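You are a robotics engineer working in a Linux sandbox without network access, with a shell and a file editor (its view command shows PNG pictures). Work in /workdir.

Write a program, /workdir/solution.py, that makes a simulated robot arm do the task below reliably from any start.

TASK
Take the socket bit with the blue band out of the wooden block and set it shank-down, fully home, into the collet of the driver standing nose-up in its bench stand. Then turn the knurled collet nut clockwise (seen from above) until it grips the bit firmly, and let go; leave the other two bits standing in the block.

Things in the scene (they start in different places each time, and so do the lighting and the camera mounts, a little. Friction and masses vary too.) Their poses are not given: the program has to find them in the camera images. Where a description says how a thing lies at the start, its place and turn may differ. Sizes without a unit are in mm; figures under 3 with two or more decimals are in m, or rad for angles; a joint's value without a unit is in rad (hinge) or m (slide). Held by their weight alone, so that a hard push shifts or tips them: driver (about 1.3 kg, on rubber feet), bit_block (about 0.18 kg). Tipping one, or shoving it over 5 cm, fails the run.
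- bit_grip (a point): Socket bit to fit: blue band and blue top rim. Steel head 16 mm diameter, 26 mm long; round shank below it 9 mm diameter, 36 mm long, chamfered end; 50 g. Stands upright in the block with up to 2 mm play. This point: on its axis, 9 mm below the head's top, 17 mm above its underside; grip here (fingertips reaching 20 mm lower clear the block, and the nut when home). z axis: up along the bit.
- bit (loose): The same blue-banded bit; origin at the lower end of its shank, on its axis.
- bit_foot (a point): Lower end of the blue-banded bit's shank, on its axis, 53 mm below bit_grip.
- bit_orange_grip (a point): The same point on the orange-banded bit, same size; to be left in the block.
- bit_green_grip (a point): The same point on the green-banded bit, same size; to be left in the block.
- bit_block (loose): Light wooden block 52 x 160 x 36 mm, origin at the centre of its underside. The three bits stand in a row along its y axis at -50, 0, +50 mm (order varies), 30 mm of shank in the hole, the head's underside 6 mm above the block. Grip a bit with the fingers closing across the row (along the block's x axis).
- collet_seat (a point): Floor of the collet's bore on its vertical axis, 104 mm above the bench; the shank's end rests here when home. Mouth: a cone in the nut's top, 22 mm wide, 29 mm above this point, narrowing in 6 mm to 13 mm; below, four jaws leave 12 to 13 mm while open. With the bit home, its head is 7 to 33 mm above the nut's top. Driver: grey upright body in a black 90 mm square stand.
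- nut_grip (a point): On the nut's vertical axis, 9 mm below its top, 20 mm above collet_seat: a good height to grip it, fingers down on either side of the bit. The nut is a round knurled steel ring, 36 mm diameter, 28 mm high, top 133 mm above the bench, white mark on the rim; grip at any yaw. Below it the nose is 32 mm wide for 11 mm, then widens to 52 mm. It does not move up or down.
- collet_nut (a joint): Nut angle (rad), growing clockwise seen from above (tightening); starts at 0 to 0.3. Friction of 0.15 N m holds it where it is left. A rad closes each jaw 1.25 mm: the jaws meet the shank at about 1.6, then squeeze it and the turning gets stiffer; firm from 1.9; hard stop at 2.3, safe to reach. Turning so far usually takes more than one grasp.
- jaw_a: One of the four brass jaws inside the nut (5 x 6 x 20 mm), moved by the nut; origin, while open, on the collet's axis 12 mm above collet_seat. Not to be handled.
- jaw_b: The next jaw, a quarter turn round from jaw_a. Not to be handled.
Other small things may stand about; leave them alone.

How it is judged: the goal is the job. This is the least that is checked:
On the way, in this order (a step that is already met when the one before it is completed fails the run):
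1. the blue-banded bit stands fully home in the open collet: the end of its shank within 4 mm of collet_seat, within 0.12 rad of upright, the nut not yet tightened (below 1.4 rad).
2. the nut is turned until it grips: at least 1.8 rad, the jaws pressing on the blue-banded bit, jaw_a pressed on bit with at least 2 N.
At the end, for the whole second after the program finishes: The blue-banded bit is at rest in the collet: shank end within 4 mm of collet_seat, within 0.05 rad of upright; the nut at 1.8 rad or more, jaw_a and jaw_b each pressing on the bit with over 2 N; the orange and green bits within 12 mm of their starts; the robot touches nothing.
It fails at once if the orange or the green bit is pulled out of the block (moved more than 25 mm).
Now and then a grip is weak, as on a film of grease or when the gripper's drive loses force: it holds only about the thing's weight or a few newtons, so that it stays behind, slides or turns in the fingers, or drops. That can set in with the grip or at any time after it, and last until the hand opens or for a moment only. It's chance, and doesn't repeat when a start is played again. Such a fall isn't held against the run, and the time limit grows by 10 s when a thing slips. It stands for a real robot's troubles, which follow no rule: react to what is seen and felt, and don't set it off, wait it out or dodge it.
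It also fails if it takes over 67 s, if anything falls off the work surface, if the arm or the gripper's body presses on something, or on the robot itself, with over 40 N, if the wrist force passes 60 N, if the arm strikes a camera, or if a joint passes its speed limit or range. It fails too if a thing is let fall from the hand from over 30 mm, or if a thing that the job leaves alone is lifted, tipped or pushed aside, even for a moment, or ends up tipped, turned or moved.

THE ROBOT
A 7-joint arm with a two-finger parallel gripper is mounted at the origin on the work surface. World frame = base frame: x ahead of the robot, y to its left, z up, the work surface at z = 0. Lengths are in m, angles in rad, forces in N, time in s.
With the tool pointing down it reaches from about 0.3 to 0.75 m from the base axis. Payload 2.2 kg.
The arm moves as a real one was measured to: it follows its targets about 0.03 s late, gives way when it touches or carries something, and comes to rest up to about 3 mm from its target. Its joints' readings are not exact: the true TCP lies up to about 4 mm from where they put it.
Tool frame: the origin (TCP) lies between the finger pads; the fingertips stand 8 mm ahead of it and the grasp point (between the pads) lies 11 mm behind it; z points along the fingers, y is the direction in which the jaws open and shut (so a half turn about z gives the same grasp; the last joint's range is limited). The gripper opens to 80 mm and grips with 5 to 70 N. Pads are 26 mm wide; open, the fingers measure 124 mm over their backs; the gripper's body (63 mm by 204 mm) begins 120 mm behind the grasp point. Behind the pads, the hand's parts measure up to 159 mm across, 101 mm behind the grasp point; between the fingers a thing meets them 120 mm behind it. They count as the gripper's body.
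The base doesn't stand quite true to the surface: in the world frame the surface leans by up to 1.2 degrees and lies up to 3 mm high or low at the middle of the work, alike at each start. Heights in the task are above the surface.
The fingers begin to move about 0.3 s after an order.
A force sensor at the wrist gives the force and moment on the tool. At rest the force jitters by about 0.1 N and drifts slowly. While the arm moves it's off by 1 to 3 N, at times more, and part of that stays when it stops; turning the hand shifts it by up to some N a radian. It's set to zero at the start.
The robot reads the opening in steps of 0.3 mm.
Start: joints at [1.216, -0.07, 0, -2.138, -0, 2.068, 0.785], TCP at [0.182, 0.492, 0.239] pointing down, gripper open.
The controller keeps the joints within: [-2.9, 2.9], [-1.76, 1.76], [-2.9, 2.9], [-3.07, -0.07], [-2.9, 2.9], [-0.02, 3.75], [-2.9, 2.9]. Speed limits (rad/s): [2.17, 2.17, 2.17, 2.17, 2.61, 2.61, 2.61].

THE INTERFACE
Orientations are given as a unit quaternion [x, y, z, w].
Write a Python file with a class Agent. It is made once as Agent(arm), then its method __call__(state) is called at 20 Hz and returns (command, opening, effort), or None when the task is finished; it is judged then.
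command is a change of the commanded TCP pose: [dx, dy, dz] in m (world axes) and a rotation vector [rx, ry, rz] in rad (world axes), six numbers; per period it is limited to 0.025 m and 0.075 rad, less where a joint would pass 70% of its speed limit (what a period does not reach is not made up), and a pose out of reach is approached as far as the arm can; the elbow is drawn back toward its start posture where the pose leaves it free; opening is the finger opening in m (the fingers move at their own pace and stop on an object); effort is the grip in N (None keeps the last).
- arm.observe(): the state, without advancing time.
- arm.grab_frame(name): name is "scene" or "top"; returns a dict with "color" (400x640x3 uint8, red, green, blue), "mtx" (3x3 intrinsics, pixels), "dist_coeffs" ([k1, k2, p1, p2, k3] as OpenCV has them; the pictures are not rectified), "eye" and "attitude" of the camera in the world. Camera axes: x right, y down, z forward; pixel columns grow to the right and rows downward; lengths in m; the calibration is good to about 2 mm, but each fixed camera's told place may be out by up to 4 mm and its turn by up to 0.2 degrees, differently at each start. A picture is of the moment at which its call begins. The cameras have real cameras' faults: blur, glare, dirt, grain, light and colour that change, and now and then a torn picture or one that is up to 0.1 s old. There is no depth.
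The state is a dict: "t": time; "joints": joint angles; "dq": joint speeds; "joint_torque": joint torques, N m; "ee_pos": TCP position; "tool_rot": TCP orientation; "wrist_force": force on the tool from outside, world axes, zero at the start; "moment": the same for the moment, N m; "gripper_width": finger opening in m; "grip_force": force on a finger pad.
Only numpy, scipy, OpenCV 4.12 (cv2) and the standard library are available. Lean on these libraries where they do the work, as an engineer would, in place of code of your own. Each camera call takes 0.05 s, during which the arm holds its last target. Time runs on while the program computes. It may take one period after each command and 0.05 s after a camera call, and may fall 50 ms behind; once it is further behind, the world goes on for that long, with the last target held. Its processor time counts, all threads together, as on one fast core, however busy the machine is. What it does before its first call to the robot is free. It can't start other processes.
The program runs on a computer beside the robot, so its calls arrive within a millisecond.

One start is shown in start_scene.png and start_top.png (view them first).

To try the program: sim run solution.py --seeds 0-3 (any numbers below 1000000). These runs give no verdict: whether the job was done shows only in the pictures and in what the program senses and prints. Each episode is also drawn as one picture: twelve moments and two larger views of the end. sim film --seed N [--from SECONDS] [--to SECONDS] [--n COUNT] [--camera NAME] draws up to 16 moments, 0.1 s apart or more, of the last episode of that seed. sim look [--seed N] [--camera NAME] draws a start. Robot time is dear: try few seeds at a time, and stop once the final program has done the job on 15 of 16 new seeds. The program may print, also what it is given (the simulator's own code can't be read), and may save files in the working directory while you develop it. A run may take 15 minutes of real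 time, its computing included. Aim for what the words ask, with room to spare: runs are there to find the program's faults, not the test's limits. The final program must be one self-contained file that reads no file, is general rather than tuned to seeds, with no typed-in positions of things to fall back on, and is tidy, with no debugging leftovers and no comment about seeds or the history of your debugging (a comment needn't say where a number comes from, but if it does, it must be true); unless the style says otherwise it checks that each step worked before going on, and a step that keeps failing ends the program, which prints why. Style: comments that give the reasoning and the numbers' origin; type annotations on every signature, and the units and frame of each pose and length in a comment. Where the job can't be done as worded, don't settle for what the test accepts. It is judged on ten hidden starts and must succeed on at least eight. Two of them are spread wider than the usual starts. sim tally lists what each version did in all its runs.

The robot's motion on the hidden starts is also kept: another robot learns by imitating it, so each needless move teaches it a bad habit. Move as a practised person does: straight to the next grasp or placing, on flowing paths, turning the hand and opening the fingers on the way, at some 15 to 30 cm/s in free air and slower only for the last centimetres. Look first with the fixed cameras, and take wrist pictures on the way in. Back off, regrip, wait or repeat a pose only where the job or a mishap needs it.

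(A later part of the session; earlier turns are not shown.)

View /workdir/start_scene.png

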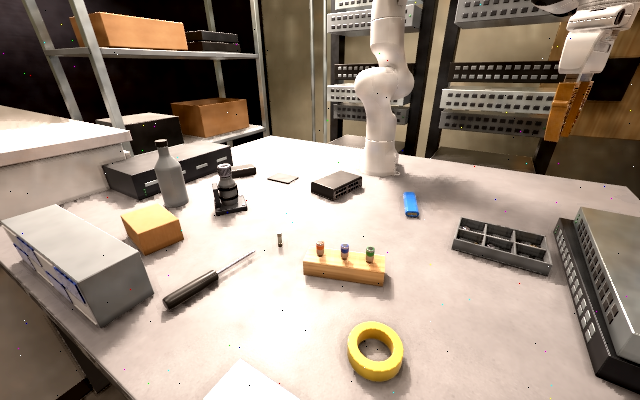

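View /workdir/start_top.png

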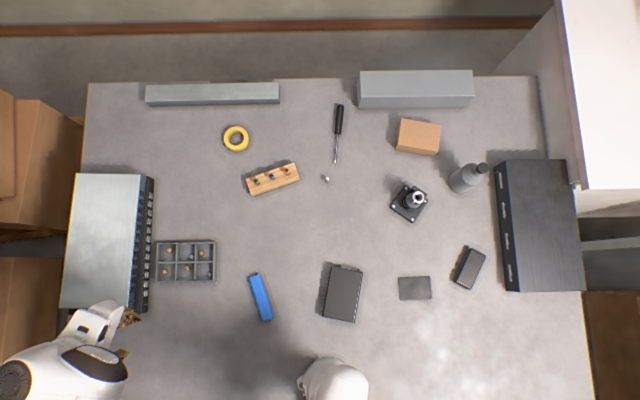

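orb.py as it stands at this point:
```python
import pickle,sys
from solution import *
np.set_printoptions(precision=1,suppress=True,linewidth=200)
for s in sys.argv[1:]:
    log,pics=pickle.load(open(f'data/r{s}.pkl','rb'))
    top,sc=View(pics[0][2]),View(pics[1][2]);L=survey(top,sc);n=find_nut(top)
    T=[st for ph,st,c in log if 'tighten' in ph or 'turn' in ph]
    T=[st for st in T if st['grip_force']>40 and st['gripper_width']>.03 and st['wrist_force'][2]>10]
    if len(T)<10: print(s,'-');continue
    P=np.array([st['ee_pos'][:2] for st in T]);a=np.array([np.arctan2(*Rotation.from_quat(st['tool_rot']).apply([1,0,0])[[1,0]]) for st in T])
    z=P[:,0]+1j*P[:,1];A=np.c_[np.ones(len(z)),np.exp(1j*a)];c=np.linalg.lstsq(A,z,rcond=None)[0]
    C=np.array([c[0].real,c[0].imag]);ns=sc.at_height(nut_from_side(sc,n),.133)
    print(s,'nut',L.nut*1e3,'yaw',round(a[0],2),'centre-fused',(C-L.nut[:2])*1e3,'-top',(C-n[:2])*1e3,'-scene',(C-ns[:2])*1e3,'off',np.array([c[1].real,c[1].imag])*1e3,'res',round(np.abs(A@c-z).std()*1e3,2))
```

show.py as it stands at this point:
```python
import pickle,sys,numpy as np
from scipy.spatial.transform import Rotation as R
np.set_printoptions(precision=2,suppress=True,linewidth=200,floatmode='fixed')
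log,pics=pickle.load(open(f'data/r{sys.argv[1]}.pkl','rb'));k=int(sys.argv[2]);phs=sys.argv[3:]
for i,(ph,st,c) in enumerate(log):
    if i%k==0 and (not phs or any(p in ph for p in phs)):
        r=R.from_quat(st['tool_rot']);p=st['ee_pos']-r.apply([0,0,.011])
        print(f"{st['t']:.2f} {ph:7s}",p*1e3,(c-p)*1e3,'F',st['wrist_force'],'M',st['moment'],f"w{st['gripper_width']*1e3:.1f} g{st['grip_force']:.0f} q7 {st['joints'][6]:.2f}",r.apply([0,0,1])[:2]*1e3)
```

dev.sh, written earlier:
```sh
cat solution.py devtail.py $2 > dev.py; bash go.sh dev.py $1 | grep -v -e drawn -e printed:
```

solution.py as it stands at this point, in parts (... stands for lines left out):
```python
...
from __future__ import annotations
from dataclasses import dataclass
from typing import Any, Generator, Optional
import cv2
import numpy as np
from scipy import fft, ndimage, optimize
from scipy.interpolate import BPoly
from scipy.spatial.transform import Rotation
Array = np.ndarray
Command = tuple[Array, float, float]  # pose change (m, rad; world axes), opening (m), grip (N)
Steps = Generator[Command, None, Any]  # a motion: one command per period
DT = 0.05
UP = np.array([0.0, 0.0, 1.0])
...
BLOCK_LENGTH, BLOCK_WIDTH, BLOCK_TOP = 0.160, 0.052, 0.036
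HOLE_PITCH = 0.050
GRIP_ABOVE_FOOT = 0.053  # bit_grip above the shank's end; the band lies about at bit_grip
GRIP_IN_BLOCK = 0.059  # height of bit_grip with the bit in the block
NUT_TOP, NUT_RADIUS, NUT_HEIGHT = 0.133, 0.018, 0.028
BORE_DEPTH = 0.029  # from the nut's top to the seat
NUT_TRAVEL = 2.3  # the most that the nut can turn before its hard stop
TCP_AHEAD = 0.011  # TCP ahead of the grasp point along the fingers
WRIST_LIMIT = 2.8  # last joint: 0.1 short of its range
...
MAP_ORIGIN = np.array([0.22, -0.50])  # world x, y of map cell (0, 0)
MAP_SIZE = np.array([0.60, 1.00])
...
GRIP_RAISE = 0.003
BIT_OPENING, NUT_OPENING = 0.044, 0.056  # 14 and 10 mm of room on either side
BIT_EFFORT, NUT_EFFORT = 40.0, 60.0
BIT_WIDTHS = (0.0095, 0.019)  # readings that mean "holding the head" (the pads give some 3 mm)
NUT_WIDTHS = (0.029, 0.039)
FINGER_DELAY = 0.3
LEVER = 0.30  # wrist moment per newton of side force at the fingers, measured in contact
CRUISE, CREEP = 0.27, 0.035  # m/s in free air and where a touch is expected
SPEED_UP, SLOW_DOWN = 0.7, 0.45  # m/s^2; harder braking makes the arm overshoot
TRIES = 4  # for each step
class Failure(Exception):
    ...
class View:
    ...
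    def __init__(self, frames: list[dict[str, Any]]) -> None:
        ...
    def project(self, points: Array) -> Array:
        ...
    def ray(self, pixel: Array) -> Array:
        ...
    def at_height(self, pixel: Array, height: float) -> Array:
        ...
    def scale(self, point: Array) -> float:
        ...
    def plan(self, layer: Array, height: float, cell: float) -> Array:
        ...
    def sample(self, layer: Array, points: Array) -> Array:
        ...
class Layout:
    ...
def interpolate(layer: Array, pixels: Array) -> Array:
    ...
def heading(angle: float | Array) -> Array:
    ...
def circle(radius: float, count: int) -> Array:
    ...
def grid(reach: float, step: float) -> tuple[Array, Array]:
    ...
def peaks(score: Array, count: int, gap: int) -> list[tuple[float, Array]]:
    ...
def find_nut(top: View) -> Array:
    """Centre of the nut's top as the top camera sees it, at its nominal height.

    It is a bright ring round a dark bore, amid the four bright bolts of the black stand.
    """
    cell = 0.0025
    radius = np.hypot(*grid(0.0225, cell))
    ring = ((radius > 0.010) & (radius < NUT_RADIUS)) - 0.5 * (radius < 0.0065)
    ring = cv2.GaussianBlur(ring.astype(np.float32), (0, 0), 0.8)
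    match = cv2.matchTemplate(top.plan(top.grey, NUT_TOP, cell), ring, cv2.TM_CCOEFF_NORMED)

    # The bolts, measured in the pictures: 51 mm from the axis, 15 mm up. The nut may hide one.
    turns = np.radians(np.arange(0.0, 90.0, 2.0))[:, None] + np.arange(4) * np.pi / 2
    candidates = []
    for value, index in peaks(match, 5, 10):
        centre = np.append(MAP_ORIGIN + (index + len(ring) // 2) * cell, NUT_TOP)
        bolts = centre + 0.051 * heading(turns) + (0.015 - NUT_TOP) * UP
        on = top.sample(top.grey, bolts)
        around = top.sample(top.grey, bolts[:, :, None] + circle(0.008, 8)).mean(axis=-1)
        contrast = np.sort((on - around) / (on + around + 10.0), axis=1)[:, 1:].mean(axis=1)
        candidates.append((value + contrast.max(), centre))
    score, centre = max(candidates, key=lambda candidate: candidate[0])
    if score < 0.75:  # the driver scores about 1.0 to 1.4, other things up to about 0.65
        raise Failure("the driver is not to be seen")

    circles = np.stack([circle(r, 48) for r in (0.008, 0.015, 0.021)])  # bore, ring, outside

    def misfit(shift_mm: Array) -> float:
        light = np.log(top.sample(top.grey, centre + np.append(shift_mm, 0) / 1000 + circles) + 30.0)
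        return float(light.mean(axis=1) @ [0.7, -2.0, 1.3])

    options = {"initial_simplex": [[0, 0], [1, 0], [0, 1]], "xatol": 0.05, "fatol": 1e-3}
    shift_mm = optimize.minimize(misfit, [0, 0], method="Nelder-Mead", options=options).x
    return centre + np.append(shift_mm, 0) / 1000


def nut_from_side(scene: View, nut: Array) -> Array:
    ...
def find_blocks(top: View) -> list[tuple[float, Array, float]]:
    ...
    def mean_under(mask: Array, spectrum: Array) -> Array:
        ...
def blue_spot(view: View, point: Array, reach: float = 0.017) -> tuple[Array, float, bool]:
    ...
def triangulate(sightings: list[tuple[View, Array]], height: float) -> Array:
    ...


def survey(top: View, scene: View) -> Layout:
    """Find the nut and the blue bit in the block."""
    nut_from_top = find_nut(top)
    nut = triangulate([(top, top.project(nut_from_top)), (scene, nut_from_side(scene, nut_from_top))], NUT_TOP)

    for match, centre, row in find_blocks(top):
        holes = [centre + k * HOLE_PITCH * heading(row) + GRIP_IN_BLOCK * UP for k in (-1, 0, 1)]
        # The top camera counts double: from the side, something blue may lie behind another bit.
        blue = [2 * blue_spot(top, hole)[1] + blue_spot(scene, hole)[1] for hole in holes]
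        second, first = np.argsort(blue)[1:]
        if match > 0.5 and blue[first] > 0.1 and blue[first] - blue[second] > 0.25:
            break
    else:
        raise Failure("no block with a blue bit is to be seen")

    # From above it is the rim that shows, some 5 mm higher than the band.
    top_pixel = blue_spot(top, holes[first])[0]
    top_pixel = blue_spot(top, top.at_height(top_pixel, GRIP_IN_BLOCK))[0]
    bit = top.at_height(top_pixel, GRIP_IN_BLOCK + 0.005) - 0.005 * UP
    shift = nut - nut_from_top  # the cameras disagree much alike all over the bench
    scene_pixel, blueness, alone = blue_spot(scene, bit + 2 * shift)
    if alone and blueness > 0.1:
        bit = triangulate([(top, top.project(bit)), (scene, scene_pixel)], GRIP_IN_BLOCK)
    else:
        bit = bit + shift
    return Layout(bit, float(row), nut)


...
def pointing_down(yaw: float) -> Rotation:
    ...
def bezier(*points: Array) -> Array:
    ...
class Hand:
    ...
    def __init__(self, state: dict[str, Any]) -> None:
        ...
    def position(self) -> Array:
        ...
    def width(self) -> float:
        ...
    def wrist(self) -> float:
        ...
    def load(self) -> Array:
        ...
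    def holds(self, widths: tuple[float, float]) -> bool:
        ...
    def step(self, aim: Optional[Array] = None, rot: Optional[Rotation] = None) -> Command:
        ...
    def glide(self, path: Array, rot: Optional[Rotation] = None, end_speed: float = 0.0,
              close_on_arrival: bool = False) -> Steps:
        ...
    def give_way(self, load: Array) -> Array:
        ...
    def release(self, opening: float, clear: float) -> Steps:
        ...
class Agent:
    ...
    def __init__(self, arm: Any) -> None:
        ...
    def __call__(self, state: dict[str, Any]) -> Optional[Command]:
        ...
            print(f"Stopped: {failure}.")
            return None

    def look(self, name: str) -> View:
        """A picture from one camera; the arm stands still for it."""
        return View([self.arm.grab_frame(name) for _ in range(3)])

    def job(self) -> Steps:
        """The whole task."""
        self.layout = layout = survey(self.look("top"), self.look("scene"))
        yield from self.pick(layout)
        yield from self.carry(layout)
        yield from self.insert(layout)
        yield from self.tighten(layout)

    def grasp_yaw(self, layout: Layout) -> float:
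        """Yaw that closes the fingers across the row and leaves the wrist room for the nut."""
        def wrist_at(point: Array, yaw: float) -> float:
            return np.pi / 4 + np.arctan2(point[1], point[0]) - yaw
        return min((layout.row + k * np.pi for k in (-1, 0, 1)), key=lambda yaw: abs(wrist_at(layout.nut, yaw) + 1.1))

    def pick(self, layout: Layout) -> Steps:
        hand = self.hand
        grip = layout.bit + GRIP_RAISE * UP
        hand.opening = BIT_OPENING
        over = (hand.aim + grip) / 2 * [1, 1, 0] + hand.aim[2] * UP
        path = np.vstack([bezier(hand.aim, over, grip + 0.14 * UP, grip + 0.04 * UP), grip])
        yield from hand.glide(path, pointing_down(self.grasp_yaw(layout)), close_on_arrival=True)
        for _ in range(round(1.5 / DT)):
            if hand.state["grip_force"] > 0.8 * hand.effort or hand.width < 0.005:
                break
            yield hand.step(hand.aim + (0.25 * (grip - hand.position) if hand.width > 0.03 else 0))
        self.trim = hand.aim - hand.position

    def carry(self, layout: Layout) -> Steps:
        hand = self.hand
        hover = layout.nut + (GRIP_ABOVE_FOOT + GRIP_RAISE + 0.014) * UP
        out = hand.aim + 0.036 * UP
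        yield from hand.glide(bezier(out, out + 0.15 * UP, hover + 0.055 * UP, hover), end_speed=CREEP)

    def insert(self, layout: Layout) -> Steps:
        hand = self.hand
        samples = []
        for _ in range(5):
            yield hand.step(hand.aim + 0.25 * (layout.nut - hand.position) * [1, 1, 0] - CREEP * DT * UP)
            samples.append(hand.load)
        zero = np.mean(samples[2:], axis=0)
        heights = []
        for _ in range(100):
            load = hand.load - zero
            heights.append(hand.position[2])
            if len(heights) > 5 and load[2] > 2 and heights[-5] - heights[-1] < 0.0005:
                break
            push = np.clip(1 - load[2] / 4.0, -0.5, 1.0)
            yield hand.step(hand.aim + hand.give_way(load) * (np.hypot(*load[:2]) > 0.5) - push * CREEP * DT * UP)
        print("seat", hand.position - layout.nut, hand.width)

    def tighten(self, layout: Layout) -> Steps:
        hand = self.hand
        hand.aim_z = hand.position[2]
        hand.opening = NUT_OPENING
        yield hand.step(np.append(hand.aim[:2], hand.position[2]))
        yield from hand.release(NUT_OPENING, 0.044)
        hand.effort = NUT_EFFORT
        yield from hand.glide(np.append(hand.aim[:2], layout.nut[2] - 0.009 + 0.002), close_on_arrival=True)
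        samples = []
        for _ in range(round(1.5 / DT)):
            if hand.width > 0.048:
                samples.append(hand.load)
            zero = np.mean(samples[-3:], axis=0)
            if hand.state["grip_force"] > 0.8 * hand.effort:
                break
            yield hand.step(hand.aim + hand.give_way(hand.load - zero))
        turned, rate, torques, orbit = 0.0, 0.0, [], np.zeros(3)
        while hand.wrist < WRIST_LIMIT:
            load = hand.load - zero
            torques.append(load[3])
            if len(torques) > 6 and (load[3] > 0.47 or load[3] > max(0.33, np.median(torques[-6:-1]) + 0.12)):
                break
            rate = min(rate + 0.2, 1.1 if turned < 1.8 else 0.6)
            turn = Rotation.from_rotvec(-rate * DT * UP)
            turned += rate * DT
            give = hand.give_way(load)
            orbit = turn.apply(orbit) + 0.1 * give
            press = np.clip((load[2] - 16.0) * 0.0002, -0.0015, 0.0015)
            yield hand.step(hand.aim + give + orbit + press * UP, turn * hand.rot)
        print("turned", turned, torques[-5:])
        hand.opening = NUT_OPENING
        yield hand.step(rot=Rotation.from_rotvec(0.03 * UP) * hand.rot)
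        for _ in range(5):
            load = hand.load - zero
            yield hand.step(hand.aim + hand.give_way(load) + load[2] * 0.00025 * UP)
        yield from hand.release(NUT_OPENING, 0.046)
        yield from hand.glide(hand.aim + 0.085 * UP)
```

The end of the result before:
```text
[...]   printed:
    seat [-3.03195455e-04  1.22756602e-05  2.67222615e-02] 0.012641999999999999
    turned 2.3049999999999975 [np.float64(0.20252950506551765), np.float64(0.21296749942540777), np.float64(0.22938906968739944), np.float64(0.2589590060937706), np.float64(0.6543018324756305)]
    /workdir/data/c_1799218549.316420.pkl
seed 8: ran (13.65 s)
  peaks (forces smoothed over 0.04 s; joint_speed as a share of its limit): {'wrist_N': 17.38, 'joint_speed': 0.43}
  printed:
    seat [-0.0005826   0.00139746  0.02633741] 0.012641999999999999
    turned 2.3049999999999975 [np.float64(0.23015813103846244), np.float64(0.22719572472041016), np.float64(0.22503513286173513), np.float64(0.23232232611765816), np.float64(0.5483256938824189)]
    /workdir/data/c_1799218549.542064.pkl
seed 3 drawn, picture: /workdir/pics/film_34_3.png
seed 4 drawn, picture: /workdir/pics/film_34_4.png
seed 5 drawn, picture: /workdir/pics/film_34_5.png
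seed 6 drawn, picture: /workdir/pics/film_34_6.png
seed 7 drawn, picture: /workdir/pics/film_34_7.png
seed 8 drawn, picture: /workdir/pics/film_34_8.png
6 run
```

```bash
cd /workdir; python3 - <<'E'
s=open('solution.py').read()
a=s.index("    for match, centre, row in find_blocks(top):");b=s.index("    # From above it is the rim")
s=s[:a]+'''    candidates = []
    for match, centre, row in find_blocks(top):
        holes = [centre + k * HOLE_PITCH * heading(row) + GRIP_IN_BLOCK * UP for k in (-1, 0, 1)]
        # The top camera counts double: from the side, something blue may lie behind another bit.
        blue = [2 * blue_spot(top, hole)[1] + blue_spot(scene, hole)[1] for hole in holes]
        second, first = np.argsort(blue)[1:]
        if match > 0.5 and blue[first] > 0.1 and blue[first] - blue[second] > 0.2:
            candidates.append((match + 0.5 * min(blue[first], 0.6), holes[first], row))
    if not candidates:
        raise Failure("no block with a blue bit is to be seen")
    _, hole, row = max(candidates, key=lambda candidate: candidate[0])

'''+s[b:].replace("blue_spot(top, holes[first])","blue_spot(top, hole)")
a=s.index("    def job(self)")
s=s[:a]+'''    def job(self) -> Steps:
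        """The whole task."""
        layout = self.survey()
        for _ in range(TRIES):
            if (yield from self.pick(layout)) and (yield from self.carry(layout)) and (yield from self.insert(layout)):
                break
            print("The bit slipped out of the fingers.", self.hand.state["t"])
            self.hand.opening = BIT_OPENING
            yield from self.hand.glide(self.hand.aim + 0.04 * UP)
            scene = self.look("scene")
            if blue_spot(scene, layout.bit)[1] < 0.1:
                raise Failure("lost")
        else:
            raise Failure("the bit keeps slipping out of the fingers")
        yield from self.tighten(layout)
        yield from self.hand.glide(self.hand.aim + 0.08 * UP)

    def survey(self) -> Layout:
        """Find the things, with new pictures if glare or a bad frame hides one."""
        for _ in range(TRIES - 1):
            try:
                return survey(self.look("top"), self.look("scene"))
            except Failure as failure:
                print(f"Looking again: {failure}.")
        return survey(self.look("top"), self.look("scene"))

    def grasp_yaw(self, layout: Layout) -> float:
        """Yaw that closes the fingers across the row and leaves the wrist room for the nut."""
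        def wrist_at(point: Array, yaw: float) -> float:
            return np.pi / 4 + np.arctan2(point[1], point[0]) - yaw
        return min((layout.row + k * np.pi for k in (-1, 0, 1)), key=lambda yaw: abs(wrist_at(layout.nut, yaw) + 1.1))

    def pick(self, layout: Layout) -> Steps:
        hand = self.hand
        grip = layout.bit + GRIP_RAISE * UP
        hand.opening, hand.effort = BIT_OPENING, BIT_EFFORT
        over = (hand.aim + grip) / 2 * [1, 1, 0] + hand.aim[2] * UP
        rise = min(0.1, max(0.0, hand.aim[2] - grip[2] - 0.04))
        path = np.vstack([bezier(hand.aim, over, grip + (0.04 + rise) * UP, grip + 0.04 * UP), grip])
        yield from hand.glide(path, pointing_down(self.grasp_yaw(layout)), close_on_arrival=True)
        for _ in range(round(1.2 / DT)):
            if hand.holds(BIT_WIDTHS) or hand.width < BIT_WIDTHS[0]:
                break
            yield hand.step(hand.aim + (0.25 * (grip - hand.position) if hand.width > 0.03 else 0))
        return hand.holds(BIT_WIDTHS)

    def carry(self, layout: Layout) -> Steps:
        hand = self.hand
        hover = layout.nut + (GRIP_ABOVE_FOOT + GRIP_RAISE + 0.014) * UP
        out = hand.aim + 0.036 * UP
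        for command in hand.glide(bezier(out, out + 0.15 * UP, hover + 0.055 * UP, hover), end_speed=CREEP):
            yield command
            if hand.width < BIT_WIDTHS[0]:
                return False
        return True

    def insert(self, layout: Layout) -> Steps:
        hand = self.hand
        home = layout.nut[2] - BORE_DEPTH + GRIP_ABOVE_FOOT + GRIP_RAISE
        samples = []
        for _ in range(5):
            yield hand.step(hand.aim + 0.25 * (layout.nut - hand.position) * [1, 1, 0] - CREEP * DT * UP)
            samples.append(hand.load)
        zero = np.mean(samples[2:], axis=0)
        heights = []
        for _ in range(100):
            load = hand.load - zero
            heights.append(hand.position[2])
            if hand.width < BIT_WIDTHS[0]:
                return False
            if len(heights) > 5 and load[2] > 2 and heights[-4] - heights[-1] < 0.0004:
                break
            push = np.clip(1 - load[2] / 4.0, -0.5, 1.0)
            yield hand.step(hand.aim + hand.give_way(load) * (np.hypot(*load[:2]) > 0.5) - push * CREEP * DT * UP)
        print("seat", np.round(1000 * (hand.position - layout.nut), 1), hand.width)
        return True

    def tighten(self, layout: Layout) -> Steps:
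        hand = self.hand
        hand.opening = NUT_OPENING
        yield hand.step(np.append(hand.aim[:2], hand.position[2]))
        yield from hand.release(NUT_OPENING, 0.042)
        turned = 0.0
        for _ in range(TRIES):
            hand.effort = NUT_EFFORT
            back = max(0.0, hand.wrist + max(NUT_TRAVEL - turned, 0.5) + 0.2 - WRIST_LIMIT)
            yield from hand.glide(np.append(hand.aim[:2], layout.nut[2] - 0.009 + GRIP_RAISE), close_on_arrival=True)
            angle, tight = yield from self.turn_nut(turned)
            print("turned", angle, tight)
            turned += angle
            if tight:
                return
        raise Failure("the nut does not come to its stop")

    def turn_nut(self, before: float) -> Steps:
        hand = self.hand
        samples = [hand.load]
        for _ in range(round(1.2 / DT)):
            if hand.width > 0.048:
                samples.append(hand.load)
            zero = np.mean(samples[-3:], axis=0)
            if hand.holds(NUT_WIDTHS):
                break
            yield hand.step(hand.aim + hand.give_way(hand.load - zero))
        turned, rate, torques, orbit, tight = 0.0, 0.0, [], np.zeros(3), False
        height = hand.position[2]
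        down = UP + 0.4 * heading(np.arctan2(hand.aim[1], hand.aim[0]))
        while hand.wrist < WRIST_LIMIT and hand.holds(NUT_WIDTHS) and hand.position[2] > height - 0.003:
            load = hand.load - zero
            torques.append(load[3])
            tight = len(torques) > 7 and load[2] > 8.0 and load[3] > np.median(torques[-7:-2]) + 0.14
            if tight:
                break
            rate = min(rate + 0.2, np.interp(before + turned, [1.6, 1.95], [1.1, 0.55]))
            turn = Rotation.from_rotvec(-rate * DT * UP)
            turned += rate * DT
            give = hand.give_way(load)
            orbit = turn.apply(orbit) + 0.05 * give
            press = np.clip((load[2] - 16.0) * 0.0002, -0.0015, 0.0015)
            yield hand.step(hand.aim + give + orbit + press * down, turn * hand.rot)
        print(np.round(torques[-6:], 2), hand.position[2] - height)
        hand.opening = NUT_OPENING
        for _ in range(5):
            load = hand.load - zero
            yield hand.step(hand.aim + hand.give_way(load) + load[2] * 0.00025 * down)
        yield from hand.release(NUT_OPENING, 0.046)
        return turned, tight
'''
open('solution.py','w').write(s)
E
bash dev.sh 9-20;  python3 orb.py $(seq 9 20)
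```

```text
seed 9: ran (13.85 s)
  peaks (forces smoothed over 0.04 s; joint_speed as a share of its limit): {'wrist_N': 17.0, 'joint_speed': 0.47}
    seat [-3.  -0.9 26.3] 0.012641999999999999
    [0.32 0.34 0.35 0.36 0.46 0.74] -0.0006341809496368811
    turned 2.119446702007585 True
seed 10: ran (14.12 s, 0.12 s of it while the program computed)
  peaks (forces smoothed over 0.04 s; joint_speed as a share of its limit): {'wrist_N': 16.62, 'joint_speed': 0.41}
    seat [-0.1 -0.2 25.7] 0.012641999999999999
    [0.3  0.29 0.3  0.29 0.31 0.7 ] -0.0006711176872699343
    turned 2.091946702007585 True
seed 11: ran (14.07 s, 0.12 s of it while the program computed)
  peaks (forces smoothed over 0.04 s; joint_speed as a share of its limit): {'wrist_N': 16.57, 'joint_speed': 0.43}
    seat [-0.4  0.7 27.3] 0.012641999999999999
    [0.28 0.27 0.28 0.28 0.29 0.46] -0.0007821722264896025
    turned 2.1744467020075846 True
seed 12: ran (12.94 s, 0.09 s of it while the program computed)
  peaks (forces smoothed over 0.04 s; joint_speed as a share of its limit): {'wrist_N': 17.1, 'joint_speed': 0.43}
    seat [-0.3  0.1 28.2] 0.012641999999999999
    [0.26 0.27 0.26 0.26 0.27 0.52] -0.0007955159271290368
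    turned 2.064446702007585 True
seed 13: ran (13.2 s)
  peaks (forces smoothed over 0.04 s; joint_speed as a share of its limit): {'wrist_N': 17.22, 'joint_speed': 0.42}
    seat [-0.5  0.2 25.3] 0.012641999999999999
    [0.1  0.11 0.11 0.1  0.19 0.38] -0.0007575770713427465
    turned 2.119446702007585 True
seed 14: ran (13.85 s)
  peaks (forces smoothed over 0.04 s; joint_speed as a share of its limit): {'wrist_N': 16.92, 'joint_speed': 0.51}
    seat [-1.3 -0.7 28.1] 0.012641999999999999
    [0.21 0.23 0.23 0.23 0.23 0.5 ] -0.0006151811562911946
    turned 2.064446702007585 True
seed 15: ran (13.2 s)
  peaks (forces smoothed over 0.04 s; joint_speed as a share of its limit): {'wrist_N': 16.66, 'joint_speed': 0.41}
    seat [-0.6 -0.  26.2] 0.012641999999999999
    [0.14 0.14 0.14 0.14 0.15 0.44] -0.0006500225467448717
    turned 2.064446702007585 True
seed 16: ran (13.95 s)
  peaks (forces smoothed over 0.04 s; joint_speed as a share of its limit): {'wrist_N': 16.45, 'joint_speed': 0.41}
    seat [ 0.3 -0.2 24. ] 0.010577999999999999
    [0.08 0.08 0.1  0.1  0.1  0.32] -0.0007730145624246926
    turned 2.256946702007584 True
seed 17: ran (13.5 s)
  peaks (forces smoothed over 0.04 s; joint_speed as a share of its limit): {'wrist_N': 17.05, 'joint_speed': 0.42}
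    seat [-0.2 -0.  26.1] 0.012641999999999999
    [0.38 0.4  0.4  0.4  0.39 0.66] -0.0006890401010029717
    turned 2.1744467020075846 True
seed 18: ran (14.12 s, 0.07 s of it while the program computed)
  peaks (forces smoothed over 0.04 s; joint_speed as a share of its limit): {'wrist_N': 17.11, 'joint_speed': 0.43}
    seat [-0.5  1.1 33.7] 0.012641999999999999
    [0.09 0.08 0.06 0.08 0.09 0.28] -0.0005551598480151437
    turned 2.1469467020075848 True
seed 19: ran (14.0 s)
  peaks (forces smoothed over 0.04 s; joint_speed as a share of its limit): {'wrist_N': 17.02, 'joint_speed': 0.42}
    seat [ 0.2 -0.2 25.5] 0.012641999999999999
    [0.24 0.24 0.27 0.25 0.27 0.52] -0.0007404689571352263
    turned 2.311946702007584 True
seed 20: ran (14.35 s)
  peaks (forces smoothed over 0.04 s; joint_speed as a share of its limit): {'wrist_N': 16.41, 'joint_speed': 0.43}
    seat [ 0.1  1.1 27.7] 0.012641999999999999
    [0.43 0.43 0.43 0.44 0.45 0.75] -0.0007048981080974293
    turned 2.1469467020075848 True
12 run
9 nut [ 608.4 -255.5  132.5] yaw 1.88 centre-fused [-5.3 -5.4] -top [-7.3 -3.4] -scene [ -6.3 -11.5] off [3.7 0.1] res 0.06
10 nut [ 626.5 -308.8  131.1] yaw 1.7 centre-fused [-1.9 -1.2] -top [-1.5 -1.1] -scene [ -7. -10.] off [ 1.2 -0.1] res 0.04
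11 nut [ 431.1 -216.3  131.6] yaw 0.91 centre-fused [-0.6  2.6] -top [0.4 1.7] -scene [-6.4 -1.5] off [-1.8 -0.2] res 0.05
12 nut [511.9   0.3 130.7] yaw 1.23 centre-fused [-4.4 -2.9] -top [-4.1 -1.6] -scene [-11.8  -9.3] off [ 3.7 -0.1] res 0.09
13 nut [596.8  -7.4 133.3] yaw 1.18 centre-fused [-4.7 -4.7] -top [-5.7 -3.6] -scene [-3.1 -5.3] off [ 5.7 -0.1] res 0.04
14 nut [ 660.7 -205.7  130.3] yaw 2.14 centre-fused [-2.7 -4.6] -top [-1.2 -4.8] -scene [-10.1 -14.1] off [2.8 0.1] res 0.06
15 nut [673.9 -51.1 130.2] yaw 1.44 centre-fused [-3.8 -4.4] -top [-2.1 -4.2] -scene [-10.9 -11.3] off [4.4 0. ] res 0.05
16 nut [ 656.4 -127.   129.2] yaw 1.35 centre-fused [-0.8  1.1] -top [-0.1  2.6] -scene [-10.8 -12.9] off [-1.1 -0.2] res 0.02
17 nut [ 591.  -170.2  130.4] yaw 1.62 centre-fused [-1.9 -3.3] -top [ 2.  -6.4] -scene [-10.8  -7.3] off [ 3.5 -0. ] res 0.05
18 nut [ 411.6 -247.5  126.3] yaw 1.23 centre-fused [-4.5 -2.2] -top [-4.5 -0.9] -scene [-33.2 -32.2] off [4.4 0.1] res 0.07
19 nut [ 600.5 -183.   133.4] yaw 1.01 centre-fused [-4.7 -5.6] -top [-5.5 -5. ] -scene [-3.1 -5.2] off [ 7.  -0.1] res 0.04
20 nut [ 453.4 -290.6  131.7] yaw 1.84 centre-fused [-2.6  4.2] -top [-2.8  4.7] -scene [-7.3 -1.9] off [-2.8  0. ] res 0.04
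```

```bash
cd /workdir; python3 show.py 16 2 pick carry insert | tail -48| cut -c1-170; cat > cl.py <<'E'
import pickle,sys
from solution import *
np.set_printoptions(precision=1,suppress=True,linewidth=200)
for s in sys.argv[1:]:
    log,pics=pickle.load(open(f'data/r{s}.pkl','rb'))
    top,sc=View(pics[0][2]),View(pics[1][2]);L=survey(top,sc)
    T=[st for ph,st,c in log if ph=='turn_nut' or ph.endswith('/turn_nut') or ph=='tighten']
    T=[st for st in T if st['t']>[x for p,x,c in log if 'tighten/glide' in p][0]['t']]
    y=Rotation.from_quat(T[0]['tool_rot']).apply([0,1,0]);m0=T[0]['moment'];out=[]
    for st in T[:12]:
        m=st['moment']-m0;f=np.array([-m[1],m[0],0])@y/.3
        out.append(f"{st['gripper_width']*1e3:.0f}:{f:.1f}:{(st['ee_pos']-L.nut)@y*1e3:.1f}")
    print(s,y[:2],' '.join(out[2:]))
E
python3 cl.py $(seq 9 20)
cat > ol.py <<'E'
from solution import *
import pickle
ims=[]
for s in (18,23,0,15,9,6):
    d=pickle.load(open(f'data/s{s}.pkl','rb'));top,sc=View(d['top'][:3]),View(d['scene'][:3]);n=find_nut(top);uv=nut_from_side(sc,n);sh=uv-sc.project(n)
    u=np.round(uv+[0,10]).astype(int);h=20;k=15
    im=cv2.resize(np.clip(255*(sc.image[u[1]-h:u[1]+h,u[0]-h:u[0]+h,::-1]/255)**.6,0,255).astype(np.uint8),None,fx=k,fy=k,interpolation=cv2.INTER_CUBIC)
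    for q in (sc.project(np.r_[n+circle(.018,24),n+circle(.018,24)-.028*UP,n+circle(.026,24)-.058*UP])+sh-u+h+.5)*k-.5: cv2.circle(im,tuple(np.round(q).astype(int)),2,(0,0,255),-1)
    ims.append(im)
cv2.imwrite('o0.png',np.vstack([np.hstack(ims[:3]),np.hstack(ims[3:])]))
E
python3 ol.py
```

View /workdir/o0.png

```text
2.30 pick/glide [528.89 152.82 203.84] [ 6.08 -3.12 -1.92] F [1.04 1.42 0.68] M [ 0.02 -0.05  0.00] w44.1 g0 q7 -0.39 [ 2.81 -3.44]
2.40 pick/glide [547.54 134.66 197.13] [ 6.19 -3.11 -2.14] F [ 0.42  0.73 -0.28] M [ 0.02 -0.03  0.03] w44.1 g0 q7 -0.46 [ 2.73 -3.57]
2.50 pick/glide [566.02 116.60 189.47] [ 6.24 -3.01 -2.41] F [ 0.37 -0.00  0.43] M [-0.00 -0.02 -0.01] w44.1 g0 q7 -0.52 [ 2.59 -3.81]
2.60 pick/glide [584.28  98.45 180.72] [ 6.22 -2.53 -2.82] F [0.65 0.24 0.45] M [ 0.00 -0.05  0.02] w44.1 g0 q7 -0.58 [ 2.49 -4.38]
2.70 pick/glide [602.03  81.09 170.52] [ 6.24 -2.37 -3.43] F [ 1.05 -0.26  0.31] M [ 0.02 -0.07  0.03] w44.1 g0 q7 -0.64 [ 2.17 -4.55]
2.80 pick/glide [619.08  64.58 158.21] [ 6.12 -2.24 -4.27] F [ 1.37  1.11 -0.27] M [ 0.01 -0.08  0.02] w44.1 g0 q7 -0.68 [ 1.61 -4.66]
2.90 pick/glide [634.84  49.16 142.83] [ 5.57 -1.56 -5.56] F [2.10 0.54 0.59] M [-0.00 -0.08  0.01] w44.1 g0 q7 -0.72 [ 0.66 -4.69]
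3.00 pick/glide [647.72  36.56 122.91] [ 3.57  0.51 -6.83] F [ 0.99 -0.76  0.41] M [-0.11 -0.18  0.02] w44.1 g0 q7 -0.75 [-1.13 -4.29]
3.10 pick/glide [654.07  30.65  98.99] [ 0.11  3.63 -4.25] F [ 1.65 -0.91 -0.06] M [-0.21 -0.21  0.01] w44.1 g0 q7 -0.77 [-3.87 -3.75]
3.20 pick/glide [654.24  32.82  78.68] [-0.07  1.46 -0.88] F [-0.03 -0.31 -0.09] M [-0.02 -0.06  0.01] w44.1 g0 q7 -0.77 [-3.94 -4.16]
3.30 pick/glide [653.71  35.80  67.46] [ 0.47 -1.52  0.12] F [ 0.83  0.96 -1.16] M [ 0.10 -0.05  0.01] w44.1 g0 q7 -0.77 [-1.25 -3.09]
3.40 pick/glide [653.92  35.29  62.83] [ 0.25 -1.01 -1.00] F [ 0.52 -0.01  0.14] M [ 0.00 -0.06  0.02] w44.1 g0 q7 -0.77 [-0.39  0.64]
3.50 pick/glide [654.05  34.01  60.08] [ 0.12  0.27 -1.48] F [ 0.52 -0.74  0.21] M [-0.06 -0.06  0.01] w44.1 g0 q7 -0.77 [-0.74  2.14]
3.60 pick/glide [654.18  34.54  57.83] [-0.01 -0.26 -0.38] F [ 0.92 -0.13 -0.16] M [ 0.01 -0.07  0.03] w44.1 g0 q7 -0.76 [-0.60  2.23]
3.70 pick    [654.36  35.15  57.15] [-0.21 -1.11  0.22] F [0.94 0.33 0.21] M [ 0.02 -0.08  0.02] w41.8 g0 q7 -0.75 [-0.11  1.49]
3.80 pick    [654.44  34.42  56.82] [-0.40 -0.76  0.75] F [ 1.04 -0.13  0.13] M [-0.02 -0.07  0.01] w33.3 g0 q7 -0.75 [-0.11  1.05]
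3.90 pick    [654.57  33.72  57.25] [-0.59 -0.09  0.48] F [ 0.87 -0.23  0.27] M [-0.03 -0.07  0.03] w23.2 g0 q7 -0.75 [0.05 1.42]
4.00 pick    [654.64  33.96  57.65] [-0.66 -0.33  0.07] F [ 0.23 -0.29  0.15] M [-0.04  0.16  0.01] w13.4 g16 q7 -0.74 [0.21 1.69]
4.10 carry   [654.64  34.16  57.83] [-0.67 -0.53  1.65] F [ 0.76  0.04 -0.92] M [ 0.01 -0.02  0.03] w12.6 g40 q7 -0.74 [0.20 1.15]
4.20 carry   [655.45  34.10  61.63] [-1.48 -0.47  6.59] F [ 0.84 -0.42 -2.05] M [-0.01  0.02  0.02] w13.2 g11 q7 -0.73 [3.22 0.74]
4.30 carry   [655.74  34.06  75.11] [-1.76 -0.43  8.87] F [ 0.48 -0.27 -1.86] M [-0.01  0.02  0.02] w13.9 g7 q7 -0.73 [5.23 0.93]
4.40 carry   [656.06  34.21  98.31] [-2.08 -1.03  8.41] F [ 0.23 -0.05 -1.71] M [ 0.04 -0.07  0.04] w13.9 g7 q7 -0.72 [6.99 2.05]
4.50 carry   [655.98  32.53 126.47] [-1.95 -3.15  6.95] F [ 0.83  0.44 -0.16] M [ 0.11 -0.08  0.02] w13.9 g7 q7 -0.71 [7.65 2.36]
4.60 carry   [655.53  25.70 154.11] [-1.37 -4.67  4.93] F [ 1.07 -0.48 -0.60] M [ 0.11 -0.07 -0.00] w13.9 g7 q7 -0.71 [7.19 1.96]
4.70 carry   [655.43  12.89 177.92] [-1.07 -5.24  4.52] F [0.55 0.52 0.15] M [ 0.09 -0.05  0.00] w13.9 g7 q7 -0.73 [6.67 0.99]
4.80 carry   [655.66  -4.53 198.19] [-1.03 -6.09  4.04] F [1.87 0.94 0.70] M [ 0.09 -0.07  0.02] w13.9 g7 q7 -0.75 [6.24 1.14]
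4.90 carry   [655.79 -26.23 214.88] [-0.82 -6.71  2.43] F [ 0.91  0.50 -0.22] M [ 0.10 -0.06  0.02] w13.9 g7 q7 -0.78 [5.75 1.00]
5.00 carry   [655.72 -51.50 226.23] [-0.38 -6.66  0.54] F [ 1.04 -0.19 -0.43] M [ 0.05 -0.10  0.04] w13.9 g7 q7 -0.82 [4.92 0.38]
5.10 carry   [654.90 -78.63 231.51] [ 0.84 -5.55 -1.85] F [1.03 0.59 0.43] M [ 0.01 -0.04  0.05] w13.9 g7 q7 -0.86 [ 3.88 -1.33]
5.20 carry   [ 654.45 -103.55  229.39] [ 1.61 -2.17 -3.69] F [ 0.31 -1.28  1.14] M [-0.15 -0.08  0.01] w13.9 g7 q7 -0.90 [ 1.65 -2.78]
5.30 carry   [ 654.23 -120.35  220.11] [ 2.04  0.23 -3.57] F [ 0.47 -1.49 -0.33] M [-0.17 -0.04  0.01] w13.9 g7 q7 -0.92 [-3.13 -1.31]
5.40 carry   [ 655.82 -128.05  208.41] [ 0.54  2.18 -1.63] F [ 0.96 -1.88 -1.68] M [-0.17 -0.10  0.01] w13.9 g7 q7 -0.94 [-3.00 -2.05]
5.50 carry   [ 656.64 -127.43  199.69] [-0.26  0.48  0.76] F [ 0.92 -0.38 -1.81] M [-0.02 -0.07  0.02] w13.9 g7 q7 -0.94 [-2.62 -0.90]
5.60 insert  [ 656.96 -125.59  197.02] [-0.68 -1.61  0.41] F [ 0.80  0.46 -0.74] M [ 0.08 -0.07  0.04] w13.9 g7 q7 -0.94 [-0.85  1.06]
5.70 insert  [ 656.55 -126.54  195.74] [-0.57 -1.34 -1.82] F [ 1.18 -0.04 -0.00] M [ 0.01 -0.08  0.01] w13.9 g7 q7 -0.94 [-0.60  2.37]
5.80 insert  [ 655.54 -127.81  192.24] [ 0.50 -0.09 -1.82] F [ 0.49 -0.47 -0.31] M [-0.07 -0.00  0.01] w13.9 g7 q7 -0.94 [-1.16  2.72]
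5.90 insert  [ 655.80 -127.26  188.00] [ 0.24 -0.64 -1.07] F [ 0.72  0.30 -0.75] M [ 0.02 -0.05  0.03] w13.9 g7 q7 -0.94 [-0.75  2.77]
6.00 insert  [ 656.15 -126.65  184.36] [-0.10 -1.25 -0.93] F [ 0.98  0.98 -0.47] M [ 0.02 -0.07  0.01] w13.9 g7 q7 -0.93 [-0.82  2.33]
6.10 insert  [ 656.03 -126.93  181.20] [ 0.01 -0.97 -1.27] F [ 0.97  0.16 -0.44] M [-0.01 -0.07  0.02] w13.9 g7 q7 -0.93 [-0.82  2.40]
6.20 insert  [ 655.87 -127.26  177.83] [ 0.18 -0.64 -1.40] F [ 0.44 -0.26 -0.50] M [-0.00 -0.05  0.02] w13.9 g7 q7 -0.93 [-0.79  2.66]
6.30 insert  [ 655.91 -127.11  174.17] [ 0.13 -0.79 -1.25] F [ 0.49  0.02 -0.45] M [ 0.00 -0.04  0.02] w13.9 g7 q7 -0.93 [-0.83  2.60]
6.40 insert  [ 655.99 -126.94  170.58] [ 0.05 -0.96 -1.15] F [ 0.62  0.03 -0.34] M [-0.00 -0.05  0.01] w13.9 g7 q7 -0.93 [-0.85  2.45]
6.50 insert  [ 655.96 -127.02  167.16] [ 0.08 -0.88 -1.23] F [ 1.40 -0.13 -0.60] M [ 0.01 -0.07  0.01] w13.9 g7 q7 -0.93 [-0.82  2.46]
6.60 insert  [ 655.92 -127.12  163.72] [ 0.12 -0.78 -1.30] F [ 0.69 -0.30 -0.54] M [-0.00 -0.04  0.01] w13.9 g7 q7 -0.93 [-0.82  2.53]
6.70 insert  [ 655.93 -127.07  160.19] [ 0.12 -0.83 -1.26] F [ 0.72 -0.05 -0.54] M [ 0.01 -0.06 -0.00] w13.9 g7 q7 -0.93 [-0.83  2.51]
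6.80 insert  [ 655.95 -127.02  156.66] [ 0.10 -0.88 -1.23] F [ 1.02 -0.22 -0.62] M [ 0.00 -0.06  0.01] w13.9 g7 q7 -0.92 [-0.84  2.47]
6.90 insert  [ 656.04 -127.09  153.54] [ 0.00 -0.81 -1.41] F [ 0.68 -0.19  0.65] M [-0.01 -0.01  0.02] w13.9 g7 q7 -0.92 [-0.49  2.31]
7.00 insert  [ 656.65 -127.25  153.22] [-0.60 -0.65 -2.25] F [0.40 0.00 4.37] M [-0.01  0.12  0.02] w10.6 g40 q7 -0.92 [1.58 1.96]
9 [0.9 0.4] 50:0.0:-3.6 45:-0.1:-3.6 40:-3.4:-3.6 35:-4.6:-5.6 33:-1.0:-6.3 33:-0.1:-6.4 33:-1.0:-6.4 33:0.2:-6.5 33:-0.3:-6.4 33:0.2:-6.4
10 [1.  0.3] 50:0.1:-0.5 45:0.1:-0.5 40:0.1:-0.5 35:-3.7:-0.9 33:-0.5:-1.3 33:-0.0:-1.4 33:0.3:-1.5 33:0.6:-1.6 33:0.2:-1.6 33:0.5:-1.7
11 [ 0.8 -0.6] 50:0.1:-1.9 45:0.1:-1.9 40:0.1:-1.9 35:2.8:-1.7 33:-0.4:-1.4 33:-0.6:-1.4 33:-0.7:-1.5 33:-2.1:-1.6 33:-1.6:-1.7 33:-1.4:-1.9
12 [ 1.  -0.3] 54:0.1:-1.1 50:0.1:-1.0 45:0.1:-1.0 40:0.1:-1.0 35:-4.7:-1.8 33:0.1:-2.6 33:-2.2:-2.6 33:-1.4:-2.7 33:-0.8:-2.7 33:-0.5:-2.7
13 [ 1.  -0.3] 50:-0.0:-1.2 45:0.1:-1.2 40:0.1:-1.2 35:-4.5:-1.8 33:0.4:-2.5 33:-1.6:-2.4 33:-0.9:-2.5 33:-0.2:-2.5 33:0.1:-2.4 33:0.4:-2.3
14 [0.8 0.6] 54:-0.0:-1.7 50:0.0:-1.7 45:0.0:-1.6 40:-3.3:-1.8 35:-3.6:-3.8 33:-1.3:-4.3 33:0.3:-4.5 33:-0.6:-4.5 33:-0.2:-4.5 33:0.0:-4.5
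15 [1. 0.] 50:0.1:-1.2 45:-0.0:-1.2 40:0.0:-1.2 35:-4.8:-2.1 33:-0.7:-2.9 33:-0.9:-2.9 33:-1.2:-3.0 33:-0.1:-3.0 33:0.3:-3.0 33:0.6:-3.0
16 [ 1.  -0.1] 50:-0.1:0.1 45:-0.1:0.1 40:-0.1:0.1 35:-2.6:0.1 31:-0.7:-0.1 31:-0.1:-0.3 31:-0.0:-0.4 31:0.1:-0.5 31:0.2:-0.6 31:0.2:-0.7
17 [1.  0.2] 50:-0.0:-0.8 45:-0.0:-0.8 40:-0.0:-0.8 35:-4.6:-1.1 33:-0.1:-1.7 33:-0.5:-1.7 33:-0.2:-1.8 33:0.1:-1.8 33:0.4:-1.8 33:0.3:-1.7
18 [ 1.  -0.3] 50:0.1:-2.0 45:0.0:-1.9 40:0.0:-1.9 35:-4.7:-2.7 33:-1.7:-3.0 33:-1.3:-3.1 33:-1.3:-3.2 33:-0.9:-3.2 33:-0.5:-3.1 33:-0.1:-3.0
19 [ 0.9 -0.4] 50:-0.0:-0.4 45:0.0:-0.4 40:-0.1:-0.5 35:-3.6:-0.6 33:0.3:-1.0 33:-1.0:-1.0 33:-0.1:-1.1 33:0.2:-1.0 33:0.5:-0.9 33:0.9:-0.7
20 [0.9 0.3] 54:-0.0:-0.1 50:-0.0:-0.0 45:0.0:0.0 40:0.0:0.1 35:-4.4:-0.1 33:1.0:-0.6 33:-1.1:-0.6 33:-0.1:-0.7 33:-0.3:-0.9 33:-0.7:-1.0
```

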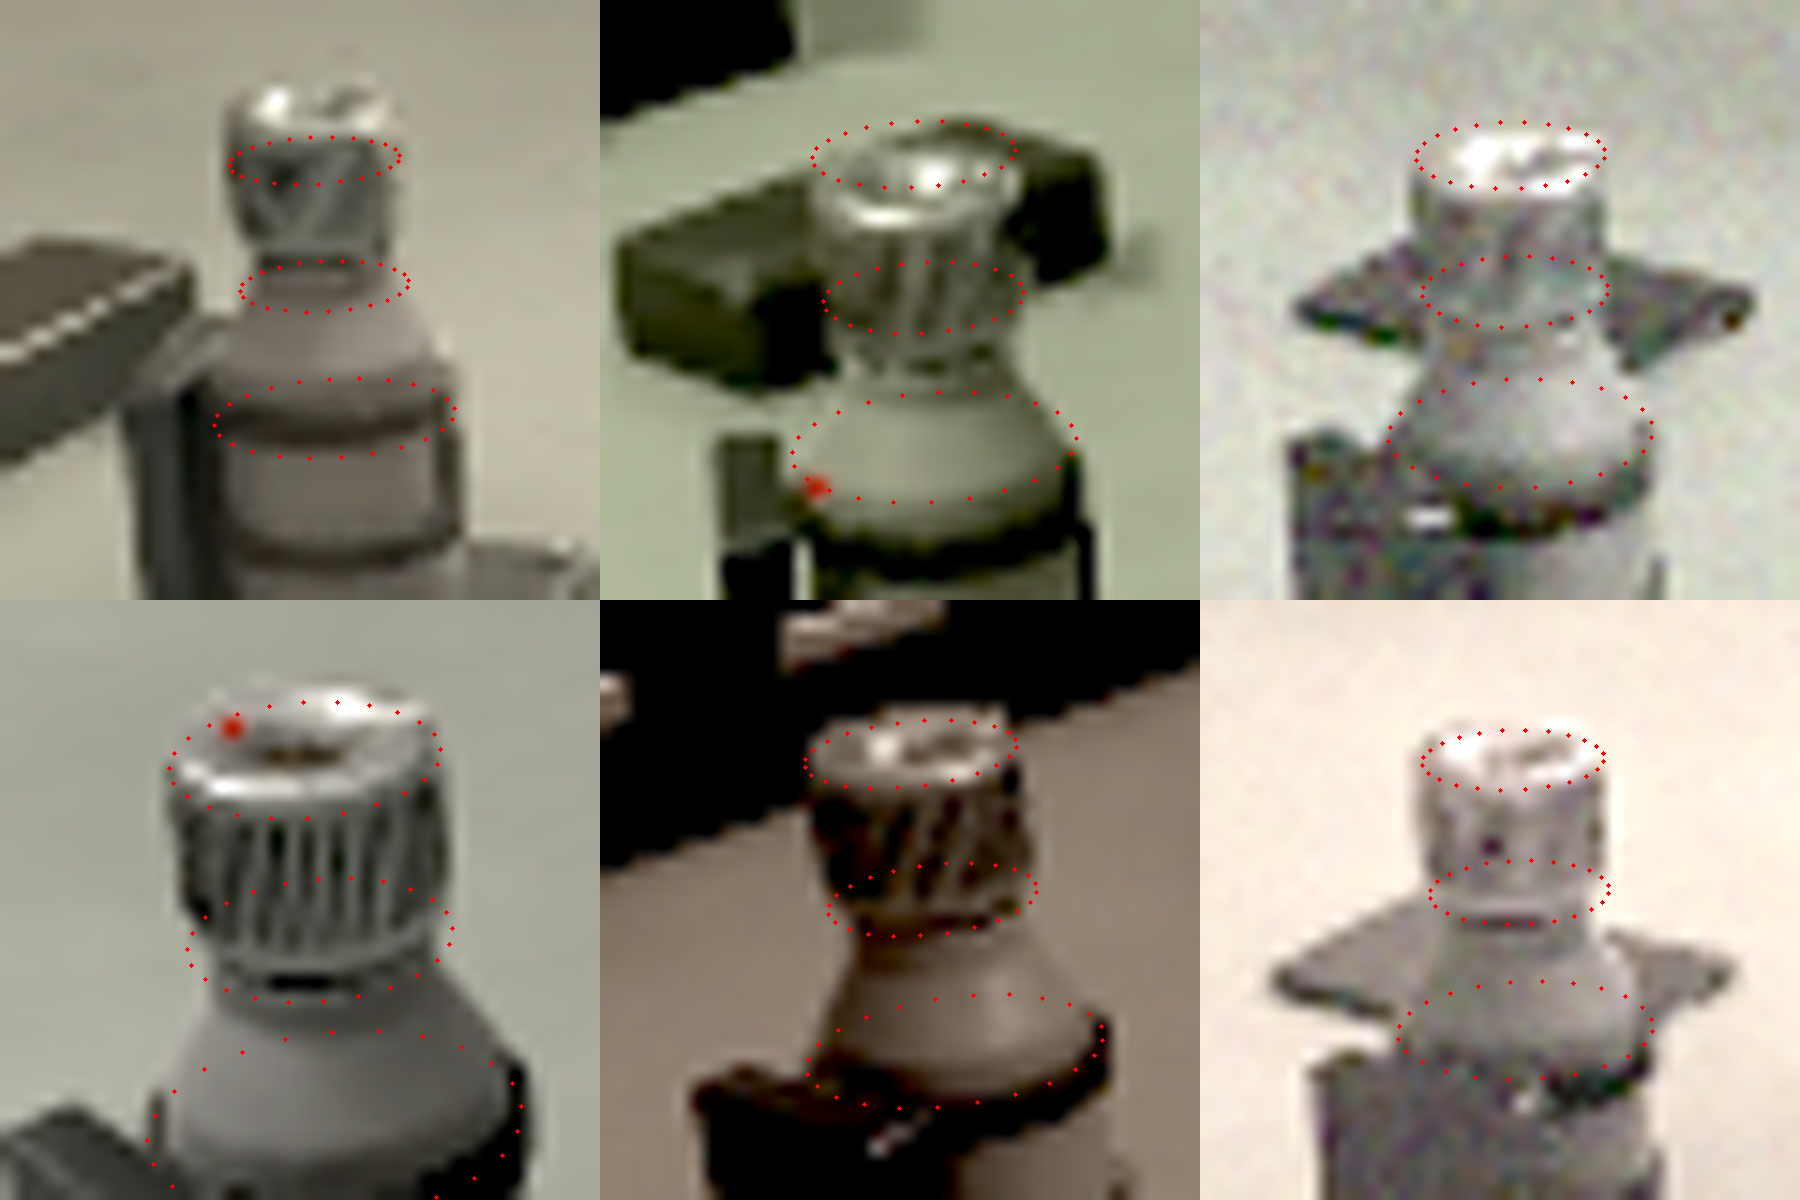

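```bash
cd /workdir; cat > ev.py <<'E'
import pickle,sys
from solution import *
np.set_printoptions(precision=1,suppress=True,linewidth=200)
E1=[];E2=[];E3=[];Z=[]
for s in [3,4,6,7,8]+list(range(9,21)):
    log,pics=pickle.load(open(f'data/r{s}.pkl','rb'))
    top,sc=View(pics[0][2]),View(pics[1][2]);L=survey(top,sc);n=find_nut(top)
    tp=blue_spot(top,L.bit)[0];b=top.at_height(tp,.064)-.005*UP
    T=[st for ph,st,c in log if 'tighten' in ph and st['grip_force']>40 and st['gripper_width']>.03 and st['wrist_force'][2]>10]
    P=np.array([st['ee_pos'][:2] for st in T]);a=np.array([np.arctan2(*Rotation.from_quat(st['tool_rot']).apply([1,0,0])[[1,0]]) for st in T])
    z=P[:,0]+1j*P[:,1];A=np.c_[np.ones(len(z)),np.exp(1j*a)];c=np.linalg.lstsq(A,z,rcond=None)[0];C=np.array([c[0].real,c[0].imag])
    E1.append(C-L.nut[:2]);E2.append(C-n[:2]);E3.append(C-(n+L.bit-b)[:2])
    g=[st for ph,st,c in log if ph=='pick'][-1]['ee_pos'];e=[st for ph,st,c in log if ph=='insert'][-1]['ee_pos']
    Z.append(np.r_[(e-g)[:2],e[2]-g[2]-.098]);print(s,E3[-1]*1e3,(L.bit-b)*1e3,Z[-1]*1e3)
for E in(E1,E2,E3):print(np.mean(E,0)*1e3,np.std(E,0)*1e3)
Z=np.array(Z);A=np.c_[Z[:,:2],np.ones(len(Z))];c=np.linalg.lstsq(A,Z[:,2],rcond=None)[0];print(c*1e3,(A@c-Z[:,2]).std()*1e3)
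E
python3 ev.py
```

```text
3 [-5.2  1.1] [-0.3  1.1 -0.6] [ -36.9 -156.7    0.1]
4 [ 2.7 -2.1] [-0.1  1.1 -0.4] [  -9.7 -528.8   -0.8]
6 [-3.1  0.8] [ 1.2  1.  -2.3] [-118.2 -406.1    0.7]
7 [-3.9  0.5] [ 0.5  0.8 -1.1] [-170.2 -275.6    1.7]
8 [-5.1  0.8] [ 1.2  0.7 -2.7] [ -50.8 -134.9    0.3]
9 [-6.2 -4.2] [-1.1  0.9  1.3] [ 100.  -459.7   -2.2]
10 [-1.3 -2.4] [-0.2  1.3 -0.8] [  90.7 -406.7   -1.9]
11 [0.  1.8] [ 0.4 -0.  -0.6] [ -74.6 -531.    -0.1]
12 [-4.2 -1.5] [ 0.2 -0.1 -0.2] [ -15.2 -142.7   -0.2]
13 [-5.  -3.7] [-0.7  0.1  1.1] [  89.4 -300.8   -1.9]
14 [-2.3 -3.5] [ 1.1 -1.3 -0.7] [  31.2 -395.5   -1.1]
15 [-2.4 -2.6] [ 0.4 -1.5  0.3] [ 244.4 -196.9   -3.7]
16 [-1.9 -0. ] [ 1.8  2.6 -4.6] [   2.1 -161.4   -2.4]
17 [ 0.9 -3.6] [ 1.1 -2.9 -0.6] [ 183.5 -344.1   -3.1]
18 [-5.7 -1.7] [ 1.2  0.8 -2.2] [-220.5 -314.7    2.4]
19 [-5.  -4.6] [-0.5 -0.4  1.1] [  63.  -337.    -1.6]
20 [-4.2  4. ] [ 1.4  0.7 -2.2] [-171.3 -403.5    1.6]
[-2.9 -1.4] [1.7 2.9]
[-2.6 -1. ] [2.7 3.1]
[-3.  -1.2] [2.4 2.4]
[-13.3   0.2  -0.7] 0.44479478728731464
```

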